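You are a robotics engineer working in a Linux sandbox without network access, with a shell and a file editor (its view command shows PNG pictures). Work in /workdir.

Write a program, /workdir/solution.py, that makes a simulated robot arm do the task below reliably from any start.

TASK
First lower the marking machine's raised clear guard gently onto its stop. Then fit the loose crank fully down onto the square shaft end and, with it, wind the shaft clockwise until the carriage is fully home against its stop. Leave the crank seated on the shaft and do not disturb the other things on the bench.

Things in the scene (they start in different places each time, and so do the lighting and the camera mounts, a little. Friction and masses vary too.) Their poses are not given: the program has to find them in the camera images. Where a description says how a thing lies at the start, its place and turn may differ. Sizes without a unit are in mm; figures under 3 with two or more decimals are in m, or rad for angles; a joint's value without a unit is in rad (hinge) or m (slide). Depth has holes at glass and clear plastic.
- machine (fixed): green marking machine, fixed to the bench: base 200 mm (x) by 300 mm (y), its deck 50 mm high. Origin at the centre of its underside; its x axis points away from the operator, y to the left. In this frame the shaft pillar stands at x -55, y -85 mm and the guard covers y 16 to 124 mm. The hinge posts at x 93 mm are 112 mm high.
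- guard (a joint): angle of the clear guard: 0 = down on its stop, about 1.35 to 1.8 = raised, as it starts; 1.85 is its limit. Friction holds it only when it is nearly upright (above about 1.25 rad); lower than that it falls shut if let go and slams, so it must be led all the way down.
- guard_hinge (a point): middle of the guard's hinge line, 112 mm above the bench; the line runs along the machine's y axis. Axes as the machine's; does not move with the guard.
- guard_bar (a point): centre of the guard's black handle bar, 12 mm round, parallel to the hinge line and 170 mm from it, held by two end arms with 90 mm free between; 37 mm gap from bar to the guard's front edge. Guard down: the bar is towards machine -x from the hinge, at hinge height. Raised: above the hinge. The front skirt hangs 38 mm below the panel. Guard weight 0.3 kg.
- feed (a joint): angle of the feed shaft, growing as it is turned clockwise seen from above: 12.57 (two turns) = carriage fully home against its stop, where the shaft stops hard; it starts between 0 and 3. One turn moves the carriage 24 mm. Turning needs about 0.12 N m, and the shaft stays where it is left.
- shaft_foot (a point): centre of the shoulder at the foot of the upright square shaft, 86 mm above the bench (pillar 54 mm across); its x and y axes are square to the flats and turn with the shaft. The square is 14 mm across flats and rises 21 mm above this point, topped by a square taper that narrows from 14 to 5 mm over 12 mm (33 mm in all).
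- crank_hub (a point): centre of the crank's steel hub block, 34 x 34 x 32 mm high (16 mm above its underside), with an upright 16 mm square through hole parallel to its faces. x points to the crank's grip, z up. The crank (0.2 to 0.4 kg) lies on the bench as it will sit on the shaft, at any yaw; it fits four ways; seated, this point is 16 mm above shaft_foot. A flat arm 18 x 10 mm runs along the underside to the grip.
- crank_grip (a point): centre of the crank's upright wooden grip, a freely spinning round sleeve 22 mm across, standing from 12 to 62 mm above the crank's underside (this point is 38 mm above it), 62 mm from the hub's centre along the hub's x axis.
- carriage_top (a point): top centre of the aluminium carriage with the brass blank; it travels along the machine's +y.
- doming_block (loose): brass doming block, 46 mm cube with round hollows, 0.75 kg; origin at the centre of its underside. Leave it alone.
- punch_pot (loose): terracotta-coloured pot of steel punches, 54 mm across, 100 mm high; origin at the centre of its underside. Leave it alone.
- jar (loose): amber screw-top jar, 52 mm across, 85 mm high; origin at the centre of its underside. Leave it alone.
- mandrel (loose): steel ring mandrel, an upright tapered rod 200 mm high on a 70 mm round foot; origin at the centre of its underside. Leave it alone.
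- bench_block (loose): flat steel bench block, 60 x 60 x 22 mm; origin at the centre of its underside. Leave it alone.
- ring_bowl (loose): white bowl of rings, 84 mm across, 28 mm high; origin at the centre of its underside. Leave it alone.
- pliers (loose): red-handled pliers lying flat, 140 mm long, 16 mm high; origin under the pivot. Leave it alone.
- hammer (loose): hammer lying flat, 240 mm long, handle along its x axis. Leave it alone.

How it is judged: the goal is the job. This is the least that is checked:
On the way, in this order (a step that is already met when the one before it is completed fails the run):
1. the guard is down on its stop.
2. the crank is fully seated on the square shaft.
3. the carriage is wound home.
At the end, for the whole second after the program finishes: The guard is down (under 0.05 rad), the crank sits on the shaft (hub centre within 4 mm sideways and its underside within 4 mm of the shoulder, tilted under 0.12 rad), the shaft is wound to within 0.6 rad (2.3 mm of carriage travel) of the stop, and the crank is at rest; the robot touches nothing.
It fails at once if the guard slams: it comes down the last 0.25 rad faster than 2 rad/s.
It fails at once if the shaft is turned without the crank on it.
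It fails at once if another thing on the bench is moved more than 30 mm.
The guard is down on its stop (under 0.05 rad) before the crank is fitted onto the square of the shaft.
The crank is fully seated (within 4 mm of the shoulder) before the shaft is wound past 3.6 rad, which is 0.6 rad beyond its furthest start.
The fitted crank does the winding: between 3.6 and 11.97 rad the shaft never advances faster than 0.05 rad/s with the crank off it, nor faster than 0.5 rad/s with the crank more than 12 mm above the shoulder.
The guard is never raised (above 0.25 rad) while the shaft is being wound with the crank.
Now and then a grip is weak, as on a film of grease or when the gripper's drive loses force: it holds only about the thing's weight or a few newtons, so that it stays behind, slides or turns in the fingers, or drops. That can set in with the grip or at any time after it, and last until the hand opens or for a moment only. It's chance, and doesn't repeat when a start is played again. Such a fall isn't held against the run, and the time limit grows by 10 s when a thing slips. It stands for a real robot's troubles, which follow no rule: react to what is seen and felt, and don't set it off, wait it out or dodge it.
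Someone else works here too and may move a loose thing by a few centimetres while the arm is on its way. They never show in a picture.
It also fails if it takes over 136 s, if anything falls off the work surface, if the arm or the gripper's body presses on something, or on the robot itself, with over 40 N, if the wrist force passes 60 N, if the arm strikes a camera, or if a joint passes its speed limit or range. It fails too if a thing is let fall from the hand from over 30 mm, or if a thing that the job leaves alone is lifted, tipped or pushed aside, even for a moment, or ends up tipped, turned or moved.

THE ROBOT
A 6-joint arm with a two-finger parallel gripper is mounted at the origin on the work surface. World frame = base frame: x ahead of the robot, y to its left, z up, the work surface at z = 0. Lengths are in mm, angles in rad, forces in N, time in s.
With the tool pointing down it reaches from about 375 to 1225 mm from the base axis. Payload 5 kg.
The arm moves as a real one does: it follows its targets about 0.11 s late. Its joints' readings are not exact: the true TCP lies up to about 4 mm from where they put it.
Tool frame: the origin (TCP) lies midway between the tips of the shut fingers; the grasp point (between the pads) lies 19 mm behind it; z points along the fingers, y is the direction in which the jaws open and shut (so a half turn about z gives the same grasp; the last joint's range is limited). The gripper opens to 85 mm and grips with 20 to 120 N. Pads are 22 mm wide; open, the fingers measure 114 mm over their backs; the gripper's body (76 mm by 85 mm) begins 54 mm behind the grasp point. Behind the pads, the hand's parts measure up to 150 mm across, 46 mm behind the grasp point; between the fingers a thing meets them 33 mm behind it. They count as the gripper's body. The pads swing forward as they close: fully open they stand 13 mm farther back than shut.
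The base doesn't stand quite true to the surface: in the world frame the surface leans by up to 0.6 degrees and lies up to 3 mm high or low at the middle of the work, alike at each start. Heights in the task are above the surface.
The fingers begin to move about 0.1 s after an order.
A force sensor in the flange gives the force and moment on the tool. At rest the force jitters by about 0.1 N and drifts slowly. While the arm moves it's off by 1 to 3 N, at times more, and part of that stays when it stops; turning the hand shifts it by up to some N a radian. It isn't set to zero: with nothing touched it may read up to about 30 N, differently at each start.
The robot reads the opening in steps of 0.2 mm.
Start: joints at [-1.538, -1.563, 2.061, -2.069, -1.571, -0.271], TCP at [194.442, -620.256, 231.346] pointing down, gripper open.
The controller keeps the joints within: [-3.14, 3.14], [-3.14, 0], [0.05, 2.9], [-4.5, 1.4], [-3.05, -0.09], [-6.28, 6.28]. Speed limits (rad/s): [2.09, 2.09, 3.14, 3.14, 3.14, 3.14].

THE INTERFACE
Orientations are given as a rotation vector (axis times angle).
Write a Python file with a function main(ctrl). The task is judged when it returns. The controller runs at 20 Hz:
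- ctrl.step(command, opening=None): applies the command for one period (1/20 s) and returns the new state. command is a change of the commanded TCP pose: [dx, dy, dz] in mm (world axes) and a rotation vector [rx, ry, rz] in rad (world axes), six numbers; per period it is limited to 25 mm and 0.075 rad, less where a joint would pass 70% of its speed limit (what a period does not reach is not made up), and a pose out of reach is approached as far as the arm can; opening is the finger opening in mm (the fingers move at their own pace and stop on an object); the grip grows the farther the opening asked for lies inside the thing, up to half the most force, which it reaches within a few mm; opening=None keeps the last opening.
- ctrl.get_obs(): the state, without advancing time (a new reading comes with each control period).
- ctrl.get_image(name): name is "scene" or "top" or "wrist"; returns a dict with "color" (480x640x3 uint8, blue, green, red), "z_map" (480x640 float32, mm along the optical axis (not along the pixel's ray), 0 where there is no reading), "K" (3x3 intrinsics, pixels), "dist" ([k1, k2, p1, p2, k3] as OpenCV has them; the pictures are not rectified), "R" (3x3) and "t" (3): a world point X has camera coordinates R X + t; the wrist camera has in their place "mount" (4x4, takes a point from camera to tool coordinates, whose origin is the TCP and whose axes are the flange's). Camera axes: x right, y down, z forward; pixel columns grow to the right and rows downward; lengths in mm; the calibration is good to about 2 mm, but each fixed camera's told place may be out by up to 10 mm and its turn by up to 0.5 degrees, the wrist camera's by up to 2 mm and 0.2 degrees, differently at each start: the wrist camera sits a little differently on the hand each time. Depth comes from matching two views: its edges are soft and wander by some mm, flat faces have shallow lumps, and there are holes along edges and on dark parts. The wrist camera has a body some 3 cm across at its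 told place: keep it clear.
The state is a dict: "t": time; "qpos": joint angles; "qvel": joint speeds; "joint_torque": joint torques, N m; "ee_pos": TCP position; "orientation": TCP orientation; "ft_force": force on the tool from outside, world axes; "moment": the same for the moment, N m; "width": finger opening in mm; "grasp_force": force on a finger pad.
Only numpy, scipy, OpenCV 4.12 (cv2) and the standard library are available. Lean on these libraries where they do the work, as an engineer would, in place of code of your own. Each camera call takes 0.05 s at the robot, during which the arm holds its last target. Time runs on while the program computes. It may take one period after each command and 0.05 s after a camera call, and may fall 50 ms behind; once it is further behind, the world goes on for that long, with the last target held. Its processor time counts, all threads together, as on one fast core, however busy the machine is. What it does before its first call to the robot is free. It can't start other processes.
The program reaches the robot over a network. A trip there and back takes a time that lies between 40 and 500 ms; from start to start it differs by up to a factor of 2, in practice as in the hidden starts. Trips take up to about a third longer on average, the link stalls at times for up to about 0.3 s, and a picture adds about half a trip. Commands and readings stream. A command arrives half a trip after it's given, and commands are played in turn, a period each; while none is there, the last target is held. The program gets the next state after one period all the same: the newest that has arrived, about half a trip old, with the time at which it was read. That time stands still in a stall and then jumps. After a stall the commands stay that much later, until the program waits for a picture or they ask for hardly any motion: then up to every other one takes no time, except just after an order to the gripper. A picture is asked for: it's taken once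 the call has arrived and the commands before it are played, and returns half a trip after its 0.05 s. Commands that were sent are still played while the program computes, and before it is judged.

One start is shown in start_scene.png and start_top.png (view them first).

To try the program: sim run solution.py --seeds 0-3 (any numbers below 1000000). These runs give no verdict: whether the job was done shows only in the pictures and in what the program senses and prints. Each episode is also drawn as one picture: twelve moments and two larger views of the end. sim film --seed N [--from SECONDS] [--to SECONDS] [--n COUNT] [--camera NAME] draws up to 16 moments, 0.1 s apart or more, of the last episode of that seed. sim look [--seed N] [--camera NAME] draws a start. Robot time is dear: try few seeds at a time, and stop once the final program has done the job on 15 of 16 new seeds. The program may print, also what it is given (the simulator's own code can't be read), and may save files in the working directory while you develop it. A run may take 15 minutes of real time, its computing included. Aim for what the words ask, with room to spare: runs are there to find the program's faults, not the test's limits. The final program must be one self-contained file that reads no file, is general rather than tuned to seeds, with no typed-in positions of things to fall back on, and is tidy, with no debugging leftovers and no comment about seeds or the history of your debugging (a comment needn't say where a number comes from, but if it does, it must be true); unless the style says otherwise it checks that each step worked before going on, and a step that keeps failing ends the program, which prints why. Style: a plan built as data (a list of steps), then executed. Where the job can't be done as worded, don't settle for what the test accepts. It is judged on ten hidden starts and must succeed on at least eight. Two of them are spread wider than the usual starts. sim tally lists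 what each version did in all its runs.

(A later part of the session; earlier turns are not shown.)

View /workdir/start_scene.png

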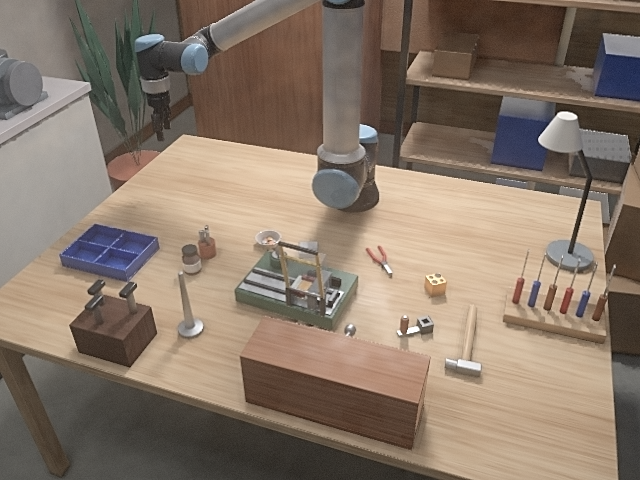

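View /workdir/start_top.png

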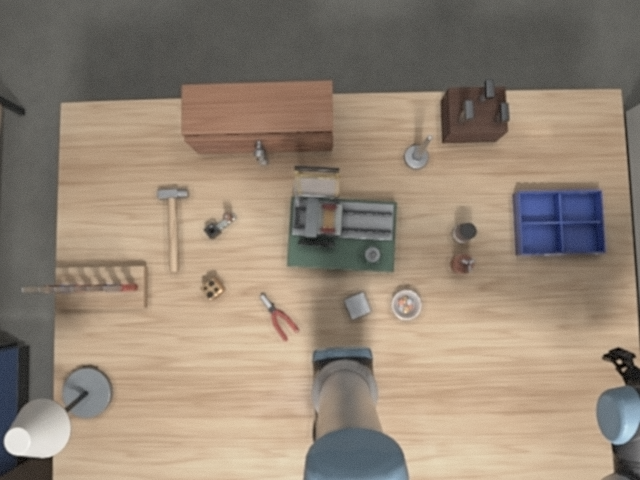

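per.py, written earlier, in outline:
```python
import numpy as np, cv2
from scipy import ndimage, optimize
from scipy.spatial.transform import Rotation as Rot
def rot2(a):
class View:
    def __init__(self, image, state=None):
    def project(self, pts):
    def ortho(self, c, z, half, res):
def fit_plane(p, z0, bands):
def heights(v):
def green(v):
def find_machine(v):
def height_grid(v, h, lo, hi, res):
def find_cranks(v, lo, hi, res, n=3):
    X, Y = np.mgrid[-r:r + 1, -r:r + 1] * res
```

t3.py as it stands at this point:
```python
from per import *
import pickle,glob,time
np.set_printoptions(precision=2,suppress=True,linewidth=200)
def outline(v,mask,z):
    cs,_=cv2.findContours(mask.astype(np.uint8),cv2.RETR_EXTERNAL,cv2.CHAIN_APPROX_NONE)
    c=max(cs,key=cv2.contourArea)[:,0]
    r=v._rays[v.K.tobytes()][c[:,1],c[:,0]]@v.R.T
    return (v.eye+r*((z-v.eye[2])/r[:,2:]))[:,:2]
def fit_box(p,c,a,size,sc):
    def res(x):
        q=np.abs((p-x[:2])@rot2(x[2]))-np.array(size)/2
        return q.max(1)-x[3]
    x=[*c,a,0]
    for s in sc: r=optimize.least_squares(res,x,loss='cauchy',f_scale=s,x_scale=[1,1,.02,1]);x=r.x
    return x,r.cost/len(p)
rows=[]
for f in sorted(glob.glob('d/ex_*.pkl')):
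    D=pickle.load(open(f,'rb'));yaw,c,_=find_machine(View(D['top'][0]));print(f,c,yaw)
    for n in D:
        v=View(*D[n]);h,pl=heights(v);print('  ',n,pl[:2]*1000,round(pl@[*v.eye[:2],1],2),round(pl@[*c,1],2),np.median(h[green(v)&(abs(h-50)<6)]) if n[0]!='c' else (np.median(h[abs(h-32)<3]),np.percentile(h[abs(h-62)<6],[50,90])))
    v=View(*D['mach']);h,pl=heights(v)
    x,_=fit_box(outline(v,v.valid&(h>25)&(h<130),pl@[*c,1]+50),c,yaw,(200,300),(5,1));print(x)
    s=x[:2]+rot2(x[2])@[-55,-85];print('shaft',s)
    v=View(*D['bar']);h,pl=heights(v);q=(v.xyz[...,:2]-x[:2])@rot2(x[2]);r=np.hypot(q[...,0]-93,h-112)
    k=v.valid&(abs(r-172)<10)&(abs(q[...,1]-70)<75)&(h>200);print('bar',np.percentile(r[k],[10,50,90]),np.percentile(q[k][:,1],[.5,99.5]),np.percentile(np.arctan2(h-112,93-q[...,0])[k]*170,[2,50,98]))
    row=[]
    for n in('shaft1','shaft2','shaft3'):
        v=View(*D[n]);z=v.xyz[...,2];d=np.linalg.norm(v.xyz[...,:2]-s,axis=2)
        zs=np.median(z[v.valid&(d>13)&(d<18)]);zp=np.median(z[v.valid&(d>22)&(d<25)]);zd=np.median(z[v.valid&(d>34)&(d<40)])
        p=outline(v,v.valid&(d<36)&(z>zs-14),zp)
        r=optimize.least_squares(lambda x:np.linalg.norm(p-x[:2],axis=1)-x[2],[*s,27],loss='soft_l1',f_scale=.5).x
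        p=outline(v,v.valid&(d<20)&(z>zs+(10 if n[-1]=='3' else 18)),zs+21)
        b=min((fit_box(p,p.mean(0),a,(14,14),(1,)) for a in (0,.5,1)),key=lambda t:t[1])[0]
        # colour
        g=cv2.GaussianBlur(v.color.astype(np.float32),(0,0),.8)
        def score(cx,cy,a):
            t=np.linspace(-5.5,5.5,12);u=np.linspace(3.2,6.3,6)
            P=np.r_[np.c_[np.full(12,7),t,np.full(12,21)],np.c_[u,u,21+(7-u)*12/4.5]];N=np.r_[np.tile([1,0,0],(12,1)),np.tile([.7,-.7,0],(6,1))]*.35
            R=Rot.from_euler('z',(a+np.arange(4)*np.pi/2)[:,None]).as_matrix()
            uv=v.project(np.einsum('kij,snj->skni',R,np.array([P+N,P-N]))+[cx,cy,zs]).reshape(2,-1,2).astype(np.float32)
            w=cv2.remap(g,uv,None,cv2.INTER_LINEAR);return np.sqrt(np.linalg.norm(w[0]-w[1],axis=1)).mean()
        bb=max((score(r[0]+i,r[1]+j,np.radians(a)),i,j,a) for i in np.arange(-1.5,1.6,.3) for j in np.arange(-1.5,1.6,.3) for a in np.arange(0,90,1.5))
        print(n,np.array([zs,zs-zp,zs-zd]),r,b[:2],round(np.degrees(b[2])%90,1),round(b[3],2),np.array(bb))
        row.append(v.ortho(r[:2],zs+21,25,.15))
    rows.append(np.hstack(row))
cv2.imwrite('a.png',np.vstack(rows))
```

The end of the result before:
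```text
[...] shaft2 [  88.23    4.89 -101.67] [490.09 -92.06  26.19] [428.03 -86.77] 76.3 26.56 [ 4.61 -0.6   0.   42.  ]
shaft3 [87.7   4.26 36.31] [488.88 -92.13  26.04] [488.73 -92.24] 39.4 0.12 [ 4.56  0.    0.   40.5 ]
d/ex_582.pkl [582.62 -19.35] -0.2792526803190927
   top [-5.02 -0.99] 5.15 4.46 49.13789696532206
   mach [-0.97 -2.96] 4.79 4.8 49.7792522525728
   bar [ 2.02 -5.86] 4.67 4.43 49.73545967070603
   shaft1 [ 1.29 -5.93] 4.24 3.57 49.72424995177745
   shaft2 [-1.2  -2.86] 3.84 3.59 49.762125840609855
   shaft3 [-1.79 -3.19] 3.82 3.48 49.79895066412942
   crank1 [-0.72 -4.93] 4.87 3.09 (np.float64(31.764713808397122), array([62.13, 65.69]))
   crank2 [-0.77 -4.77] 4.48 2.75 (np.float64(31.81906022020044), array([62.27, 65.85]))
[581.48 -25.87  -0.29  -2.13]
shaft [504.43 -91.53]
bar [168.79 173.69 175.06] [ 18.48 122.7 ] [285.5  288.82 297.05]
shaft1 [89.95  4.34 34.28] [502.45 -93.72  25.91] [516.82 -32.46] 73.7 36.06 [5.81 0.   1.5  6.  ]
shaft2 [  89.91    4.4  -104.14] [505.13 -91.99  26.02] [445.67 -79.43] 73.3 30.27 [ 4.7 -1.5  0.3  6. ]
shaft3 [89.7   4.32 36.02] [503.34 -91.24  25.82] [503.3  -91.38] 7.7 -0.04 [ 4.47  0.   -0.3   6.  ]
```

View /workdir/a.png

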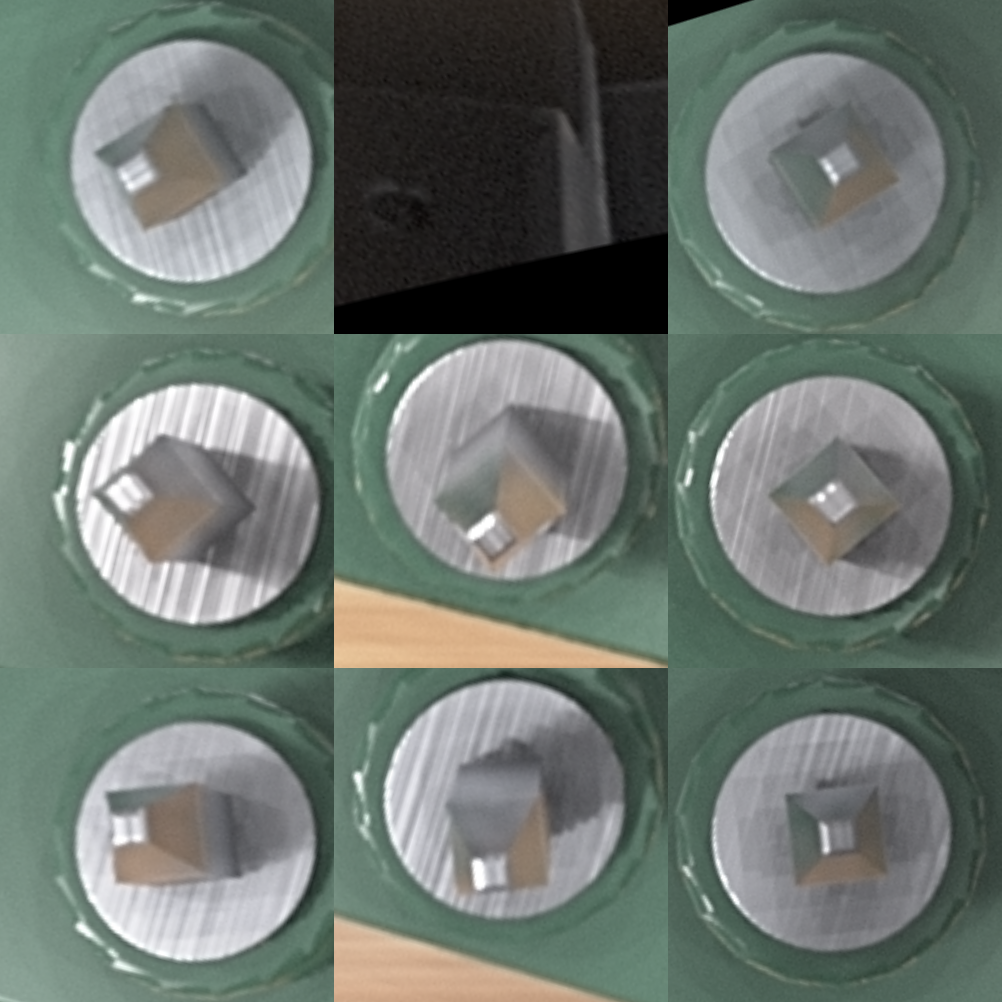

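```bash
cd /workdir; cat > t4.py <<'E'
from per import *
import pickle,glob,time
exec(open('t3.py').read().split('rows=[]')[0])
for f in sorted(glob.glob('d/ex_*.pkl')):
    D=pickle.load(open(f,'rb'));print(f)
    for n in list(D)[1:]:
        v=View(D[n][0],{'orientation':np.zeros(3),'ee_pos':np.zeros(3)});p=v.xyz[v.valid]
        p=p[(abs(p[:,0])<18)&(abs(abs(p[:,1])-46)<12)&(p[:,2]>-30)&(p[:,2]<-5)]
        o=[]
        for s in(1,-1):
            q=p[p[:,1]*s>0];x=np.percentile(q[:,0],80);q=q[abs(q[:,0]-x)<1]
            o.append([np.median(q[:,0]),np.mean(q[:,1]),np.percentile(q[:,2],98)])
        o=np.mean(o,0);print(n,o)
    off=o-[11,0,o[2]]
    v=View(*D['mach']);h,pl=heights(v);yaw,c,_=find_machine(View(D['top'][0]))
    x,_=fit_box(outline(v,v.valid&(h>25)&(h<130),pl@[*c,1]+50),c,yaw,(200,300),(5,1));s=x[:2]+rot2(x[2])@[-55,-85]
    for n in('shaft1','shaft2','shaft3'):
        D[n][0]['mount']=D[n][0]['mount'].copy();D[n][0]['mount'][:3,3]-=off
        v=View(*D[n]);z=v.xyz[...,2];d=np.linalg.norm(v.xyz[...,:2]-s,axis=2);v.valid&=z<130
        zs=np.median(z[v.valid&(d>13)&(d<18)])
        p=outline(v,v.valid&(d<36)&(z>zs-7),zs-4)
        print(n,optimize.least_squares(lambda x:np.linalg.norm(p-x[:2],axis=1)-x[2],[*s,27],loss='soft_l1',f_scale=.5).x)
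    v=View(D['top'][0]);h,_=heights(v);lab,n=ndimage.label(v.valid&(h>70))
    for k in range(1,n+1):
        if (lab==k).sum()>8:print('  tall',v.xyz[lab==k].mean(0)[:2],h[lab==k].max().round())
E
python3 t4.py
```

```text
d/ex_562.pkl
mach [ 11.11  -1.89 -16.99]
bar [ 10.8   -1.91 -16.32]
shaft1 [ 11.28  -1.72 -16.94]
shaft2 [ 11.08  -1.68 -17.25]
shaft3 [ 11.15  -1.65 -16.44]
crank1 [ 11.03  -1.59 -16.76]
crank2 [ 11.04  -1.77 -16.76]
shaft1 [544.38 -55.61  25.42]
shaft2 [545.68 -53.28  25.27]
shaft3 [544.48 -53.92  25.28]
  tall [858.94 234.13] 173.0
  tall [ 871.29 -359.24] 189.0
  tall [ 770.38 -158.91] 176.0
  tall [ 749.21 -141.42] 173.0
  tall [622.89 147.7 ] 284.0
  tall [577.34 122.82] 113.0
  tall [594.93 318.1 ] 90.0
  tall [532.3  -37.47] 113.0
  tall [520.56  83.52] 76.0
  tall [510.87 115.31] 75.0
  tall [511.52  99.41] 78.0
  tall [ 440.84 -341.42] 91.0
  tall [410.69 615.02] 188.0
  tall [412.29 799.26] 174.0
  tall [406.46 721.13] 186.0
  tall [406.41 668.94] 181.0
  tall [220.76  18.85] 852.0
  tall [ 174.5  -474.07] 569.0
  tall [ 208.24 -577.89] 420.0
  tall [ 126.86 -584.06] 396.0
  tall [137.68 622.74] 478.0
  tall [ 98.18 752.83] 127.0
d/ex_567.pkl
mach [ 10.71  -0.14 -16.45]
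bar [ 10.59  -0.13 -16.53]
shaft1 [ 10.62  -0.24 -16.22]
shaft2 [ 10.56  -0.25 -16.61]
shaft3 [ 10.79  -0.32 -17.15]
crank1 [ 10.61  -0.19 -16.79]
crank2 [ 10.52  -0.37 -16.86]
shaft1 [488.27 -93.58  25.13]
shaft2 [490.13 -92.43  25.26]
shaft3 [489.3  -92.68  25.33]
  tall [871.96 220.1 ] 169.0
  tall [ 883.79 -373.38] 188.0
  tall [ 737.77 -183.16] 175.0
  tall [687.12  25.01] 273.0
  tall [682.23  74.01] 91.0
  tall [618.09  32.95] 114.0
  tall [659.   -19.78] 90.0
  tall [633.41  95.95] 79.0
  tall [618.59 301.06] 95.0
  tall [496.04 -85.68] 112.0
  tall [429.22 739.48] 189.0
  tall [432.99 772.84] 171.0
  tall [429.79 698.2 ] 189.0
  tall [430.2  619.91] 190.0
  tall [ 410.41 -319.67] 84.0
  tall [230.97  15.24] 846.0
  tall [ 191.5  -488.15] 566.0
  tall [160.83 606.8 ] 475.0
  tall [118.41 740.54] 126.0
  tall [145.26 -78.82] 304.0
d/ex_582.pkl
mach [ 11.36   0.09 -18.95]
bar [ 11.29  -0.01 -17.83]
shaft1 [ 10.56   0.08 -16.71]
shaft2 [ 11.13   0.16 -17.79]
shaft3 [ 11.29   0.22 -18.08]
crank1 [ 11.46   0.04 -18.43]
crank2 [ 10.94  -0.03 -17.27]
shaft1 [502.43 -93.61  25.05]
shaft2 [504.95 -92.05  25.04]
shaft3 [503.44 -91.31  25.12]
  tall [871.35 219.96] 176.0
  tall [ 882.14 -372.95] 191.0
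  tall [ 823.68 -129.56] 173.0
  tall [744.88  42.36] 269.0
  tall [722.57 -12.11] 264.0
  tall [722.97  40.74] 239.0
  tall [641.34  28.41] 133.0
  tall [678.77 -30.28] 112.0
  tall [660.21  89.47] 76.0
  tall [569.84 284.59] 86.0
  tall [563.71  30.62] 75.0
  tall [503.94 -86.57] 114.0
  tall [473.42 316.69] 91.0
  tall [431.01 699.66] 193.0
  tall [431.5 599.6] 186.0
  tall [237.61  11.97] 832.0
  tall [ 237.14 -601.34] 434.0
  tall [ 184.16 -454.38] 564.0
  tall [162.48 607.58] 473.0
  tall [118.99 742.26] 170.0
```

```bash
cd /workdir; cat > solution.py <<'E'
"""Lower the marking machine's guard, fit the crank and wind the carriage home.

The job is the list PLAN at the end of the file. Each step acts and then checks
its result; a step that fails names the step from which the job is taken up again.
Units: mm, rad, N, s.
"""
from collections import Counter, namedtuple
from functools import lru_cache

import cv2
import numpy as np
from scipy import ndimage, optimize
from scipy.spatial.transform import Rotation

# The machine, in its own frame.
BASE_SIZE = np.array([200.0, 300.0])
DECK_Z = 50.0
HINGE = np.array([93.0, 70.0, 112.0])
BAR_REACH = 170.0
BAR_WIDTH = 12.0
SHAFT_FOOT = np.array([-55.0, -85.0, 86.0])
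PILLAR_RADIUS = 27.0
SQUARE_WIDTH = 14.0
SQUARE_HEIGHT = 21.0
SHAFT_HEIGHT = 33.0
FEED_HOME = 4 * np.pi
FEED_START_MAX = 3.0

# The crank, from the centre of the hub's underside.
HUB_WIDTH = 34.0
HUB_HEIGHT = 32.0
THROW = 62.0
GRIP_WIDTH = 22.0
GRIP_TOP = 62.0

# The robot.
DT = 0.05
PAD_HALF_WIDTH = 11.0
FULL_OPENING = 85.0
SHOULDER_Z = 181.0
WRIST_SIDE_OFFSET = 174.0
WRIST_LINK = 120.0
WRIST_TO_TCP = 289.0

# Choices.
ABOVE_GUARD_Z = 400.0   # TCP height that clears the raised guard
TRAVEL_Z = 235.0        # TCP height that clears everything else on the bench
BAR_DEPTH = 15.0        # how far behind the TCP the bar is held
HUB_HOLD_Z = 5.0        # TCP above the crank's underside when holding the hub
GRIP_HOLD_Z = 28.0      # the same when holding the grip

UP = np.array([0.0, 0.0, 1.0])
QUARTER = np.pi / 2


class StepFailed(Exception):
    """A step did not reach its goal."""


def require(condition, why):
    if not condition:
        raise StepFailed(why)


# ---------------------------------------------------------------- geometry

def wrap(angle, period=2 * np.pi):
    return (angle + period / 2) % period - period / 2


def heading(yaw):
    return np.array([np.cos(yaw), np.sin(yaw), 0.0])


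def bearing(vector):
    return np.arctan2(vector[1], vector[0])


def turn2d(yaw):
    return np.array([[np.cos(yaw), -np.sin(yaw)], [np.sin(yaw), np.cos(yaw)]])


def at_height(point, z):
    return np.array([point[0], point[1], z])


def flat_distance(a, b):
    return np.hypot(a[..., 0] - b[0], a[..., 1] - b[1])


def limit(vector, length):
    return vector * min(1.0, length / max(np.linalg.norm(vector), 1e-9))


def beyond(vector, deadband):
    return vector - limit(vector, deadband)


def ease(duration):
    """Fractions from 0 to 1, one for each period, starting and ending at rest."""
    n = max(int(np.ceil(duration / DT)), 2)
    return (1 - np.cos(np.pi * np.arange(1, n + 1) / n)) / 2


def tool_rotation(yaw, tilt=0.0):
    """Tool pointing down with its x axis at yaw, then tilted about that axis."""
    return Rotation.from_euler("xz", [np.pi + tilt, yaw])


def wrist_to_shoulder(tcp, yaw, tilt):
    """Distance from the shoulder to the first wrist joint: how far the elbow is open."""
    axis = tool_rotation(yaw, tilt).apply(UP)
    wrist = tcp - WRIST_TO_TCP * axis
    ahead = np.sqrt(max(wrist[:2] @ wrist[:2] - WRIST_SIDE_OFFSET ** 2, 0.0))
    lean = np.arctan2(axis @ heading(bearing(wrist) - np.arctan2(WRIST_SIDE_OFFSET, ahead)), -axis[2])
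    return np.hypot(ahead - WRIST_LINK * np.cos(lean), wrist[2] - WRIST_LINK * np.sin(lean) - SHOULDER_Z)


class Frame:
    """A frame standing on a nearly level surface."""

    def __init__(self, origin, yaw, normal=UP):
        self.origin, self.yaw, self.normal = origin, yaw, normal
        left = np.cross(normal, heading(yaw))
        self.axes = np.column_stack([np.cross(left, normal), left, normal])

    def to_world(self, points):
        return np.asarray(points) @ self.axes.T + self.origin

    def to_local(self, points):
        return (points - self.origin) @ self.axes


# ---------------------------------------------------------------- vision

@lru_cache
def pixel_rays(intrinsics, distortion):
    pixels = np.mgrid[:480, :640][::-1].reshape(2, -1).T.astype(np.float32)
    flat = cv2.undistortPoints(pixels[:, None], np.reshape(intrinsics, (3, 3)), np.array(distortion))
    return np.dstack([flat.reshape(480, 640, 2), np.ones((480, 640), np.float32)])


class View:
    """A picture as a grid of points, given the camera's axes and place."""

    def __init__(self, image, axes, eye):
        self.color, self.eye = image["color"], eye
        self.rays = cv2.transform(pixel_rays(tuple(image["K"].flat), tuple(image["dist"])), axes)
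        self.xyz = self.rays * image["z_map"][..., None] + eye.astype(np.float32)
        self.valid = image["z_map"] > 0

    def bench(self):
        """The bench's plane, z = plane . (x, y, 1), and each pixel's height above it."""
        points = self.xyz[::5, ::5][self.valid[::5, ::5]]
        design = np.c_[points[:, :2], np.ones(len(points))]
        plane = np.zeros(3)
        for band in (25, 10, 5, 4):
            near = np.abs(points[:, 2] - design @ plane) < band
            require(near.sum() > 100, "the bench is not in view")
            plane = np.linalg.lstsq(design[near], points[near, 2], rcond=None)[0]
        return plane, self.xyz[..., 2] - self.xyz[..., 0] * plane[0] - self.xyz[..., 1] * plane[1] - plane[2]

    def outline(self, mask, z):
        """(x, y) of the rim of the mask's largest patch, which lies at height z."""
        contours, _ = cv2.findContours((mask & self.valid).astype(np.uint8), cv2.RETR_EXTERNAL, cv2.CHAIN_APPROX_NONE)
        require(contours, "nothing is seen where an outline was expected")
        u, v = max(contours, key=cv2.contourArea)[:, 0].T
        rays = self.rays[v, u]
        return (self.eye + rays * (z - self.eye[2]) / rays[:, 2:])[:, :2]


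def on_plane(plane, point):
    return at_height(point, plane @ [point[0], point[1], 1.0])


def fit_box(rim, centre, yaw, size, scales):
    """Fit a rectangle of known size to rim points: centre, yaw, median misfit."""
    def misfit(x):
        return (np.abs((rim - x[:2]) @ turn2d(x[2])) - size / 2).max(axis=1) - x[3]

    x = [centre[0], centre[1], yaw, 0.0]
    for scale in scales:
        x = optimize.least_squares(misfit, x, loss="cauchy", f_scale=scale, x_scale=[1, 1, 0.02, 1]).x
    return x[:2], x[2], np.median(np.abs(misfit(x) + x[3]))


def camera_offset(image):
    """Error of the wrist camera's told place, from where it sees the open fingertips."""
    view = View(image, image["mount"][:3, :3], image["mount"][:3, 3])
    x, y, z = view.xyz[view.valid].T
    faces = []
    for side in (1, -1):
        tip = (np.abs(x) < 18) & (np.abs(side * y - 46) < 12) & (z > -30) & (z < -5)
        if tip.sum() < 100:
            return None
        face = tip & (np.abs(x - np.percentile(x[tip], 80)) < 1)
        faces.append([np.median(x[face]) - PAD_HALF_WIDTH, y[face].mean(), 0.0])
    return np.mean(faces, axis=0)


def spot_machine(view):
    """Rough frame of the machine: the raised patch with the most green in it."""
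    plane, height = view.bench()
    hue, saturation, _ = cv2.split(cv2.cvtColor(cv2.blur(view.color, (3, 3)), cv2.COLOR_BGR2HSV))
    raised = view.valid & (height > DECK_Z - 15) & (height < DECK_Z + 25)
    green = raised & (hue > 35) & (hue < 95) & (saturation > 15)
    require(green.sum() > 100, "the machine is not seen")
    labels, _ = ndimage.label(raised)
    patch = ndimage.binary_opening(labels == np.bincount(labels[green]).argmax(), iterations=2)
    centre, size, degrees = cv2.minAreaRect(view.xyz[patch][:, :2].copy())
    yaw = np.radians(degrees) + (QUARTER if size[0] > size[1] else 0.0)
    bare_deck = view.xyz[patch & green][:, :2].mean(axis=0)
    if (bare_deck - centre) @ heading(yaw)[:2] > 0:     # the bare deck is on the operator's side
        yaw += np.pi
    return Frame(on_plane(plane, centre), wrap(yaw))


def measure_machine(view, rough):
    """Frame of the machine from the outline of its deck."""
    plane, height = view.bench()
    rim = view.outline((height > DECK_Z - 12) & (height < 130), on_plane(plane, rough.origin)[2] + DECK_Z)
    centre, yaw, misfit = fit_box(rim, rough.origin, rough.yaw, BASE_SIZE, (6, 1))
    require(misfit < 7, "the machine's outline does not fit")
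    normal = np.array([-plane[0], -plane[1], 1.0])
    return Frame(on_plane(plane, centre), yaw, normal / np.linalg.norm(normal))


def measure_guard(view, machine):
    """Angle of the guard from the middle stretch of its bar."""
    x, y, z = (machine.to_local(view.xyz[view.valid]) - HINGE).T
    near = (np.abs(np.hypot(x, z) - BAR_REACH) < 12) & (np.abs(y) < 35) & (z > -8) & (x < 60)
    require(near.sum() > 100, "the guard's bar is not seen")
    points = np.c_[-x[near], z[near]]
    points = points[np.linalg.norm(points - np.median(points, axis=0), axis=1) < 2 * BAR_WIDTH]
    require(len(points) > 100, "the guard's bar is not seen")
    top = np.percentile(points[:, 1], 85)
    return np.arctan2(top - BAR_WIDTH / 2, np.median(points[points[:, 1] > top - 3, 0]))


def measure_shaft(view, rough):
    """Foot and turn of the square shaft, seen from straight above."""
    radius, z = flat_distance(view.xyz, rough), view.xyz[..., 2]
    shoulder = view.valid & (radius > 13) & (radius < 17) & (np.abs(z - rough[2]) < 8)
    require(shoulder.sum() > 100, "the shaft's shoulder is not seen")
    foot_z = np.median(z[shoulder])
    square = (radius < 20) & (z > foot_z + SQUARE_HEIGHT / 2) & (z < foot_z + SHAFT_HEIGHT + 5)
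    rim = view.outline(square, foot_z + SQUARE_HEIGHT)
    fits = [fit_box(rim, rim.mean(axis=0), yaw, SQUARE_WIDTH, (1,)) for yaw in (0.0, 0.5, 1.0)]
    centre, yaw, misfit = min(fits, key=lambda fit: fit[2])
    require(misfit < 1.2, "the shaft's square does not fit")
    return at_height(centre, foot_z), yaw


def spot_cranks(view, low, high, cell, count):
    """Best matches of a standing crank in the height map: (misfit, frame), best first."""
    plane, height = view.bench()
    shape = np.ceil((high - low) / cell).astype(int)
    usable = view.valid & (height > -20)
    index = np.floor((view.xyz[usable][:, :2] - low) / cell).astype(int)
    inside = ((index >= 0) & (index < shape)).all(axis=1)
    grid = np.full(shape, -np.inf, np.float32)
    np.maximum.at(grid, tuple(index[inside].T), height[usable][inside].astype(np.float32))
    seen = np.isfinite(grid).astype(np.float32)
    grid = np.clip(grid, -5, 100) * seen

    def correlate(values, kernel):
        return cv2.filter2D(values, -1, kernel.astype(np.float32), borderType=cv2.BORDER_CONSTANT)

    reach = int(66 / cell)
    offsets = np.moveaxis(np.mgrid[-reach:reach + 1, -reach:reach + 1], 0, -1) * cell
    yaws = np.radians(np.arange(0, 360, 10))
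    misfits = []
    for yaw in yaws:
        x, y = np.moveaxis(offsets @ turn2d(yaw) + [THROW / 2, 0], -1, 0)
        from_hub = np.maximum(np.abs(x), np.abs(y))
        model = np.select([np.hypot(x - THROW, y) < GRIP_WIDTH / 2, from_hub < HUB_WIDTH / 2,
                           (x > 0) & (x < THROW) & (np.abs(y) < 9)], [GRIP_TOP, HUB_HEIGHT, 10.0])
        model = ndimage.gaussian_filter(model, 2.5 / cell)
        window = (x > -28) & (x < THROW + 22) & (np.abs(y) < 28) & (from_hub > 8)
        energy = window * model ** 2
        visible = correlate(seen, energy)
        error = correlate(grid ** 2, window) - 2 * correlate(grid, window * model) + visible
        misfits.append((error + 0.1 * (energy.sum() - visible)) / np.maximum(visible, 1))
    best, which = np.min(misfits, axis=0), np.argmin(misfits, axis=0)
    matches = []
    for _ in range(count):
        i, j = np.unravel_index(best.argmin(), best.shape)
        yaw = yaws[which[i, j]]
        hub = low + (np.array([i, j]) + 0.5) * cell - THROW / 2 * heading(yaw)[:2]
        matches.append((best[i, j], Frame(on_plane(plane, hub), yaw)))
        cv2.circle(best, (int(j), int(i)), int(THROW / cell), np.inf, -1)
    return matches


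def measure_crank(view, rough):
    """Frame of the crank's underside from the tops of hub and grip, and how far the grip droops."""
    points = view.xyz[view.valid & (flat_distance(view.xyz, rough.origin) < THROW + 25)]
    x, y, z = rough.to_local(points).T

    def top_face(around, name):
        require(around.sum() > 150, f"the crank's {name} is not seen")
        levels, counts = np.unique(np.round(z[around]), return_counts=True)
        level = np.median(z[around & (np.abs(z - levels[counts.argmax()]) < 2)])
        return points[around & (z > level - 4)][:, :2], level

    def middle(face, yaw):
        return turn2d(yaw) @ np.percentile(face @ turn2d(yaw), [2, 98], axis=0).mean(axis=0)

    hub_face, hub_z = top_face((np.hypot(x, y) < 32) & (np.abs(z - HUB_HEIGHT) < 12), "hub")
    grip_face, grip_z = top_face((np.hypot(x - THROW, y) < 25) & (np.abs(z - GRIP_TOP) < 12), "grip")
    grip = middle(grip_face, rough.yaw)
    hub = middle(hub_face, bearing(grip - hub_face.mean(axis=0)))
    require(abs(np.linalg.norm(grip - hub) - THROW) < 5, "hub and grip do not make a standing crank")
    droop = ((hub_z - HUB_HEIGHT) - (grip_z - GRIP_TOP)) / THROW
    return Frame(at_height(hub, rough.origin[2] + hub_z - HUB_HEIGHT), bearing(grip - hub)), droop


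def find_crank(view, near):
    """Frame of the crank standing on the bench close to a point."""
    (misfit, rough), = spot_cranks(view, near[:2] - 160, near[:2] + 160, 3.0, 1)
    require(misfit < 0.45, "no crank is seen on the bench here")
    return measure_crank(view, rough)[0]


# ---------------------------------------------------------------- the arm

class Arm:
    """Keeps the commanded pose (place, yaw, tilt) and moves it smoothly."""

    def __init__(self, ctrl):
        self.ctrl = ctrl
        self.state = ctrl.get_obs()
        self.pos = np.array(self.state["ee_pos"])
        self.rotation = Rotation.from_rotvec(self.state["orientation"])
        self.yaw, self.tilt = bearing(self.rotation.apply([1, 0, 0])), 0.0
        self.opening = FULL_OPENING
        self.force_zero = np.array(self.state["ft_force"])
        self.camera_offsets = []

    @property
    def force(self):
        return self.state["ft_force"] - self.force_zero

    def step(self, pos=None, yaw=None, tilt=None):
        pos = self.pos if pos is None else pos
        self.yaw = self.yaw if yaw is None else yaw
        self.tilt = self.tilt if tilt is None else tilt
        rotation = tool_rotation(self.yaw, self.tilt)
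        command = np.r_[pos - self.pos, (rotation * self.rotation.inv()).as_rotvec()]
        self.state = self.ctrl.step(command, self.opening)
        self.pos, self.rotation = pos, rotation

    def move(self, pos, yaw=None, tilt=None, speed=300.0, watch=None):
        """Straight move; watch is called each period and may raise StepFailed."""
        start = np.r_[self.pos, self.yaw, self.tilt]
        change = np.r_[pos, self.yaw if yaw is None else yaw, self.tilt if tilt is None else tilt] - start
        distance, angle = np.linalg.norm(change[:3]), np.linalg.norm(change[3:])
        for s in ease(max(QUARTER * distance / speed, QUARTER * angle / 1.3, np.sqrt(distance / 250), np.sqrt(angle))):
            pose = start + s * change
            self.step(pose[:3], pose[3], pose[4])
            if watch:
                watch()

    def settle(self):
        """Wait until the readings, which come late, show the arm at rest on its target."""
        for _ in range(25):
            self.step()
            if np.linalg.norm(self.state["ee_pos"] - self.pos) < 0.2 and np.abs(self.state["qvel"]).max() < 0.015:
                return

    def tare(self):
        self.settle()
        self.force_zero = np.array(self.state["ft_force"])

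    def open(self, opening):
        self.opening = opening
        for _ in range(50):
            self.step()
            if self.state["width"] > opening - 3:
                return
        raise StepFailed("the fingers do not open")

    def grip(self, width, name):
        """Close on a thing of known width."""
        self.opening = max(width - 12, 0.0)
        widths = {}
        for _ in range(50):
            self.step()
            widths[self.state["t"]] = self.state["width"]
            recent = list(widths.values())[-5:]
            if len(recent) == 5 and np.ptp(recent) < 0.3 and recent[-1] < width + 4:
                break
        self.check_hold(width, name)

    def check_hold(self, width, name):
        require(abs(self.state["width"] - width) < 3.5, f"the {name} is not between the fingers")

    def check_force(self, most):
        require(np.linalg.norm(self.force) < most, "the hand meets unexpected resistance")

    def look(self):
        """View from the wrist camera, taken at rest, with the fingers left out."""
        for _ in range(6):
            self.step()
        image = self.ctrl.get_image("wrist")
        self.settle()
        if self.state["width"] > FULL_OPENING - 1 and (offset := camera_offset(image)) is not None:
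            self.camera_offsets.append(offset)
        axes = image["mount"][:3, :3]
        eye = image["mount"][:3, 3] - (np.mean(self.camera_offsets, axis=0) if self.camera_offsets else 0.0)
        tool = Rotation.from_rotvec(self.state["orientation"]).as_matrix()
        view = View(image, tool @ axes, tool @ eye + self.state["ee_pos"])
        x, y, z = cv2.split(View(image, axes, eye).xyz)
        fingers = (np.abs(x) < PAD_HALF_WIDTH + 4) & (np.abs(y) > self.state["width"] / 2 - 1) & (z < 0)
        view.valid &= ~fingers & ~((np.abs(x) < 40) & (z < -36))
        return view

    def look_from_top(self):
        image = self.ctrl.get_image("top")
        return View(image, image["R"].T, -image["R"].T @ image["t"])


# ---------------------------------------------------------------- the steps

class Job:
    """What is known of the scene, and the steps of the plan."""

    def __init__(self, ctrl):
        self.arm = Arm(ctrl)
        self.machine = None
        self.guard_angle = None
        self.shaft = None           # frame at the shaft's foot, square to the flats before winding
        self.crank_guesses = []
        self.crank = None           # frame at the underside of the hub
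        self.fitted_yaw = None      # heading of the crank when it was put on the shaft
        self.wound = 0.0            # how far the crank has been turned since

    def survey(self):
        view = self.arm.look_from_top()
        self.machine = measure_machine(view, spot_machine(view))
        matches = spot_cranks(view, np.array([200.0, -750.0]), np.array([1050.0, 750.0]), 4.0, 3)
        self.crank_guesses = [frame for _, frame in matches]

    def inspect_machine(self):
        arm = self.arm
        arm.move(at_height(arm.pos, ABOVE_GUARD_Z), tilt=0.0)
        arm.opening = FULL_OPENING
        arm.move(self.machine.to_world([35, 60, ABOVE_GUARD_Z]), self.machine.yaw + QUARTER, speed=450)
        view = arm.look()
        self.machine = measure_machine(view, self.machine)
        self.guard_angle = measure_guard(view, self.machine)

    def bar_pose(self, angle, tilt, stretch=0.0):
        """Hand pose that holds the bar with the guard at an angle."""
        yaw = self.machine.yaw + QUARTER
        bar = self.machine.to_world(HINGE + (BAR_REACH + stretch) * np.array([-np.cos(angle), 0, np.sin(angle)]))
        return bar + BAR_DEPTH * tool_rotation(yaw, tilt).apply(UP), yaw, tilt

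    def lower_guard(self):
        """Lead the bar down its arc, leaning the hand so that one finger ends up under it."""
        arm, start = self.arm, self.guard_angle
        lean = next((tilt for tilt in np.arange(0.55, 0, -0.05) if wrist_to_shoulder(*self.bar_pose(0, tilt)) > 220), 0.0)
        pos, yaw, _ = self.bar_pose(start, 0.0)
        arm.opening = 36.0
        arm.move(pos + 40 * UP, yaw)
        arm.tare()
        arm.move(pos, speed=60, watch=lambda: arm.check_force(15))
        arm.grip(BAR_WIDTH, "guard's bar")
        angle = 0.03
        for s in ease(3.0 * abs(start - angle)):
            arm.step(*self.bar_pose(start + s * (angle - start), s * lean))
        arm.tare()
        while angle > -0.025 and arm.force[2] < 3:
            angle -= 0.001
            arm.step(*self.bar_pose(angle, lean))
        arm.move(np.array(arm.state["ee_pos"]))
        for arm.opening in np.arange(BAR_WIDTH - 3, BAR_WIDTH + 12, 1.0):
            arm.step()
        arm.open(BAR_WIDTH + 12)
        arm.move(arm.pos - 50 * arm.rotation.apply(UP), speed=120)

    def check_guard(self):
        arm = self.arm
        arm.opening = FULL_OPENING
        arm.move(self.bar_pose(0, 0)[0] + 75 * UP, tilt=0.0)
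        self.guard_angle = measure_guard(arm.look(), self.machine)
        require(self.guard_angle < 0.03, "the guard is not down on its stop")

    def inspect_shaft(self):
        arm = self.arm
        rough = self.machine.to_world(SHAFT_FOOT)
        arm.move(rough + 65 * UP - 68 * heading(arm.yaw))
        foot, yaw = measure_shaft(arm.look(), rough)
        self.shaft = Frame(foot, yaw, self.machine.normal)

    def locate_crank(self):
        arm, guess = self.arm, self.crank_guesses[0]
        self.crank_guesses = self.crank_guesses[1:] + [guess]
        arm.move(at_height(arm.pos, TRAVEL_Z))
        arm.opening = FULL_OPENING
        arm.move(at_height(guess.origin, TRAVEL_Z), wrap(guess.yaw - 0.7) + 0.7)
        self.crank = find_crank(arm.look(), guess.origin)

    def pick_crank(self):
        arm = self.arm
        arm.opening = HUB_WIDTH + 20
        for _ in range(3):
            aim = self.crank
            arm.move(aim.origin + 85 * UP, arm.yaw + wrap(aim.yaw - arm.yaw))
            self.crank = find_crank(arm.look(), aim.origin)
            if flat_distance(self.crank.origin, aim.origin) < 5 and abs(wrap(self.crank.yaw - aim.yaw)) < 0.1:
                break
        arm.tare()
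        arm.move(self.crank.to_world([3, 0, 45]), arm.yaw + wrap(self.crank.yaw - arm.yaw))
        arm.move(self.crank.to_world([3, 0, HUB_HOLD_Z]), speed=60, watch=lambda: arm.check_force(12))
        arm.grip(HUB_WIDTH, "crank's hub")
        arm.move(arm.pos + 15 * UP)
        self.see_crank_in_hand()

    def see_crank_in_hand(self):
        arm = self.arm
        view = arm.look()
        arm.check_hold(HUB_WIDTH, "crank's hub")
        expected = Frame(arm.pos - 3 * heading(arm.yaw) - HUB_HOLD_Z * UP, arm.yaw)
        self.crank, droop = measure_crank(view, expected)
        require(np.linalg.norm(self.crank.origin - expected.origin) < 6 and abs(droop) < 0.08,
                "the crank has slipped in the fingers")

    def carry_crank(self):
        arm = self.arm
        yaw = arm.yaw + wrap(self.shaft.yaw - arm.yaw, QUARTER)
        above = self.shaft.origin + 3 * heading(yaw) + (HUB_HOLD_Z + SHAFT_HEIGHT + 10) * UP
        arm.move(at_height(arm.pos, 160))
        arm.move(at_height(above, 160), yaw)
        arm.move(above)
        self.see_crank_in_hand()

    def fit_crank(self):
        arm = self.arm
        along = (arm.pos - self.crank.origin) @ heading(arm.yaw)
        seat = self.shaft.origin + along * heading(arm.yaw) + (arm.pos[2] - self.crank.origin[2]) * UP
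        arm.move(seat + (SHAFT_HEIGHT + 1) * UP)
        arm.tare()
        for _ in range(300):
            here, force = arm.state["ee_pos"], arm.force
            if force[2] > 12 or here[2] < seat[2] - 3:
                break
            target = at_height(here + beyond(force * [1, 1, 0], 2.0) / 15, max(here[2] - 3, seat[2] - 4))
            arm.step(arm.pos + limit(target - arm.pos, 0.5))
        arm.move(np.array(arm.state["ee_pos"]))
        require(abs(arm.pos[2] - seat[2]) < 3, "the crank does not go down on the shaft")
        self.fitted_yaw = arm.yaw
        arm.open(HUB_WIDTH + 20)

    def see_crank_on_shaft(self):
        arm = self.arm
        arm.move(at_height(arm.pos, self.shaft.origin[2] + GRIP_TOP + 25))
        arm.move(at_height(self.shaft.origin, arm.pos[2] + 15) + 25 * heading(self.fitted_yaw - self.wound) - 25 * heading(arm.yaw))
        self.crank, droop = measure_crank(arm.look(), Frame(self.shaft.origin, self.fitted_yaw - self.wound))
        self.wound += wrap(self.fitted_yaw - self.wound - self.crank.yaw)
        require(np.linalg.norm(self.crank.origin - self.shaft.origin) < 3.5, "the crank is not seated on the shaft")

    def grip_point(self, wound):
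        return self.shaft.to_world(THROW * heading(self.fitted_yaw - wound - self.shaft.yaw) + GRIP_HOLD_Z * UP)

    def wind(self):
        arm = self.arm
        arm.opening = GRIP_WIDTH + 20
        arm.move(self.grip_point(self.wound) + 50 * UP)
        arm.move(self.grip_point(self.wound), speed=70)
        arm.tare()
        arm.grip(GRIP_WIDTH, "crank's grip")
        first = FEED_HOME - FEED_START_MAX - 0.1
        first += (self.fitted_yaw - self.machine.yaw - first) % QUARTER
        shift, rate = np.zeros(3), 0.0
        while True:
            slow = self.wound > first - 0.15 and (self.wound - first + 0.15) % QUARTER < 0.45
            rate += np.clip((0.1 if slow else 0.8) - rate, -0.1, 0.05)
            self.wound += rate * DT
            spoke = arm.state["ee_pos"] - self.shaft.origin - shift
            read = self.wound + wrap(self.fitted_yaw - bearing(spoke) - self.wound)
            forward = heading(bearing(spoke) - QUARTER)
            drag = -arm.force @ forward
            if drag > 10 or self.wound > FEED_HOME + 0.5:
                break
            arm.check_hold(GRIP_WIDTH, "crank's grip")
            arm.check_force(35)
            shift += limit(beyond(arm.force + drag * forward, 3.0) * 0.004, 0.1)
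            arm.step(self.grip_point(self.wound) + shift)
        self.wound = read - 0.01
        arm.move(self.grip_point(self.wound) + shift)
        arm.open(GRIP_WIDTH + 20)
        require(read > first - 0.1, "the shaft binds before the carriage is home")


Step = namedtuple("Step", "name action resume_at")

PLAN = [
    Step("survey the bench", Job.survey, "survey the bench"),
    Step("inspect the machine", Job.inspect_machine, "inspect the machine"),
    Step("lower the guard", Job.lower_guard, "inspect the machine"),
    Step("check the guard", Job.check_guard, "inspect the machine"),
    Step("inspect the shaft", Job.inspect_shaft, "inspect the shaft"),
    Step("locate the crank", Job.locate_crank, "locate the crank"),
    Step("pick up the crank", Job.pick_crank, "locate the crank"),
    Step("carry the crank", Job.carry_crank, "locate the crank"),
    Step("fit the crank", Job.fit_crank, "locate the crank"),
    Step("check the seat", Job.see_crank_on_shaft, "check the seat"),
    Step("wind", Job.wind, "check the seat"),
    Step("check the end", Job.see_crank_on_shaft, "check the end"),
]
MOST_TRIES = 1


def main(ctrl):
    job, failures = Job(ctrl), Counter()
    names = [step.name for step in PLAN]
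    index = 0
    while index < len(PLAN):
        step = PLAN[index]
        try:
            step.action(job)
            index += 1
        except StepFailed as why:
            failures[step.name] += 1
            print(f"{job.arm.state['t']:.1f} s: '{step.name}' failed: {why}")
            if failures[step.name] >= MOST_TRIES:
                print(f"Stopping: '{step.name}' keeps failing.")
                return
            index = names.index(step.resume_at)
    print("Done: guard down, crank seated, carriage home.")
E
cat > wrap.py <<'E'

# ---- dev wrapper
import pickle, traceback
_main=main
def main(ctrl):
    np.set_printoptions(precision=2,suppress=True,linewidth=200)
    L={'steps':[],'ims':[]};cur=['']
    class C:
        def get_obs(s): return ctrl.get_obs()
        def step(s,c,o=None):
            st=ctrl.step(c,o);L['steps'].append((cur[0],np.array(c),o,st));return st
        def get_image(s,n):
            im=ctrl.get_image(n);L['ims'].append((cur[0],n,im,ctrl.get_obs()));return im
    def fmt(r):
        if isinstance(r,Frame): return 'F(%s %.3f)'%(r.origin,r.yaw)
        if isinstance(r,(tuple,list)): return '('+', '.join(map(fmt,r))+')'
        return '%.3f'%r if np.isscalar(r) else str(r)
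    def spy(n):
        f=globals()[n]
        def g(*a,**k):
            r=f(*a,**k);print('     ',n,fmt(r),('rel '+str(a[1].to_local(r[0].origin))) if n=='measure_crank' else '');return r
        globals()[n]=g
    if VERB:
        for n in('measure_machine','measure_guard','measure_shaft','spot_cranks','measure_crank'):spy(n)
    for i,s in enumerate(PLAN):
        def a(job,s=s):
            cur[0]=s.name;L['job']=job
            if VERB:print('%.1f'%job.arm.state['t'],s.name)
            return s.action(job)
        PLAN[i]=s._replace(action=a)
    try:_main(C())
    except Exception: print(traceback.format_exc())
    j=L.pop('job');tag='%d'%(abs(L['ims'][0][2]['t'][0])*1000%1e5)
    if j.fitted_yaw is not None:
        print('wound %.2f end-vs-machine %.3f'%(j.wound,wrap(j.wound-j.fitted_yaw+j.machine.yaw,QUARTER)),'seat',j.crank.origin-j.shaft.origin,'guard %.3f'%j.guard_angle)
        L['shaft']=j.shaft.origin
    print('log',tag);pickle.dump(L,open('d/run_%s.pkl'%tag,'wb'))
E
cat > go.sh <<'E'
#!/bin/bash
(cat solution.py; echo "VERB=${2:-1}"; cat wrap.py; [ -n "$3" ] && cat $3) > dev.py; sim run dev.py --seeds $1
E
chmod +x go.sh; ./go.sh 0-1
```

```text
seed 0: stopped at 14.65 s: the force at the wrist passed 60 N (14.65 s, 0.47 s of it while the program computed)
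  peaks (forces smoothed over 0.04 s; joint_speed as a share of its limit): {'wrist_N': 60.02, 'joint_speed': 0.37}
  printed:
    0.0 survey the bench
          measure_machine F([583.8  -20.55   4.45] -0.302) 
          spot_cranks ((0.217, F([ 483.4  -310.87    5.24] 5.061)), (0.454, F([520.53 481.38   4.3 ] 3.316)), (0.485, F([ 492.62 -430.53    5.3 ] 1.396))) 
    0.0 inspect the machine
          measure_machine F([578.83 -24.21   5.05] -0.289) 
          measure_guard 1.714 
    5.8 lower the guard
seed 1: ran (27.43 s, 0.6 s of it while the program computed)
  peaks (forces smoothed over 0.04 s; joint_speed as a share of its limit): {'wrist_N': 38.45, 'joint_speed': 0.36}
  printed:
    0.0 survey the bench
          measure_machine F([562.57  59.13 -11.02] 0.277) 
          spot_cranks ((0.159, F([480.6  390.87  -9.28] 1.920)), (0.464, F([682.   603.    -9.71] 4.712)), (0.470, F([616.53 573.38  -9.42] 3.316))) 
    0.0 inspect the machine
          measure_machine F([574.16  42.93   0.59] 0.266) 
          measure_guard 1.486 
    6.3 lower the guard
    18.1 check the guard
          measure_guard 0.007 
    19.7 inspect the shaft
          measure_shaft ([543.76 -53.53  87.32], 0.604) 
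    21.7 locate the crank
          spot_cranks ((0.486, F([619.63 552.75  -0.56] 3.316))) 
    25.9 s: 'locate the crank' failed: no crank is seen on the bench here
    Stopping: 'locate the crank' keeps failing.
    log 62885
seed 0 drawn, picture: /workdir/pics/film_11_0.png
seed 1 drawn, picture: /workdir/pics/film_11_1.png
2 run
```

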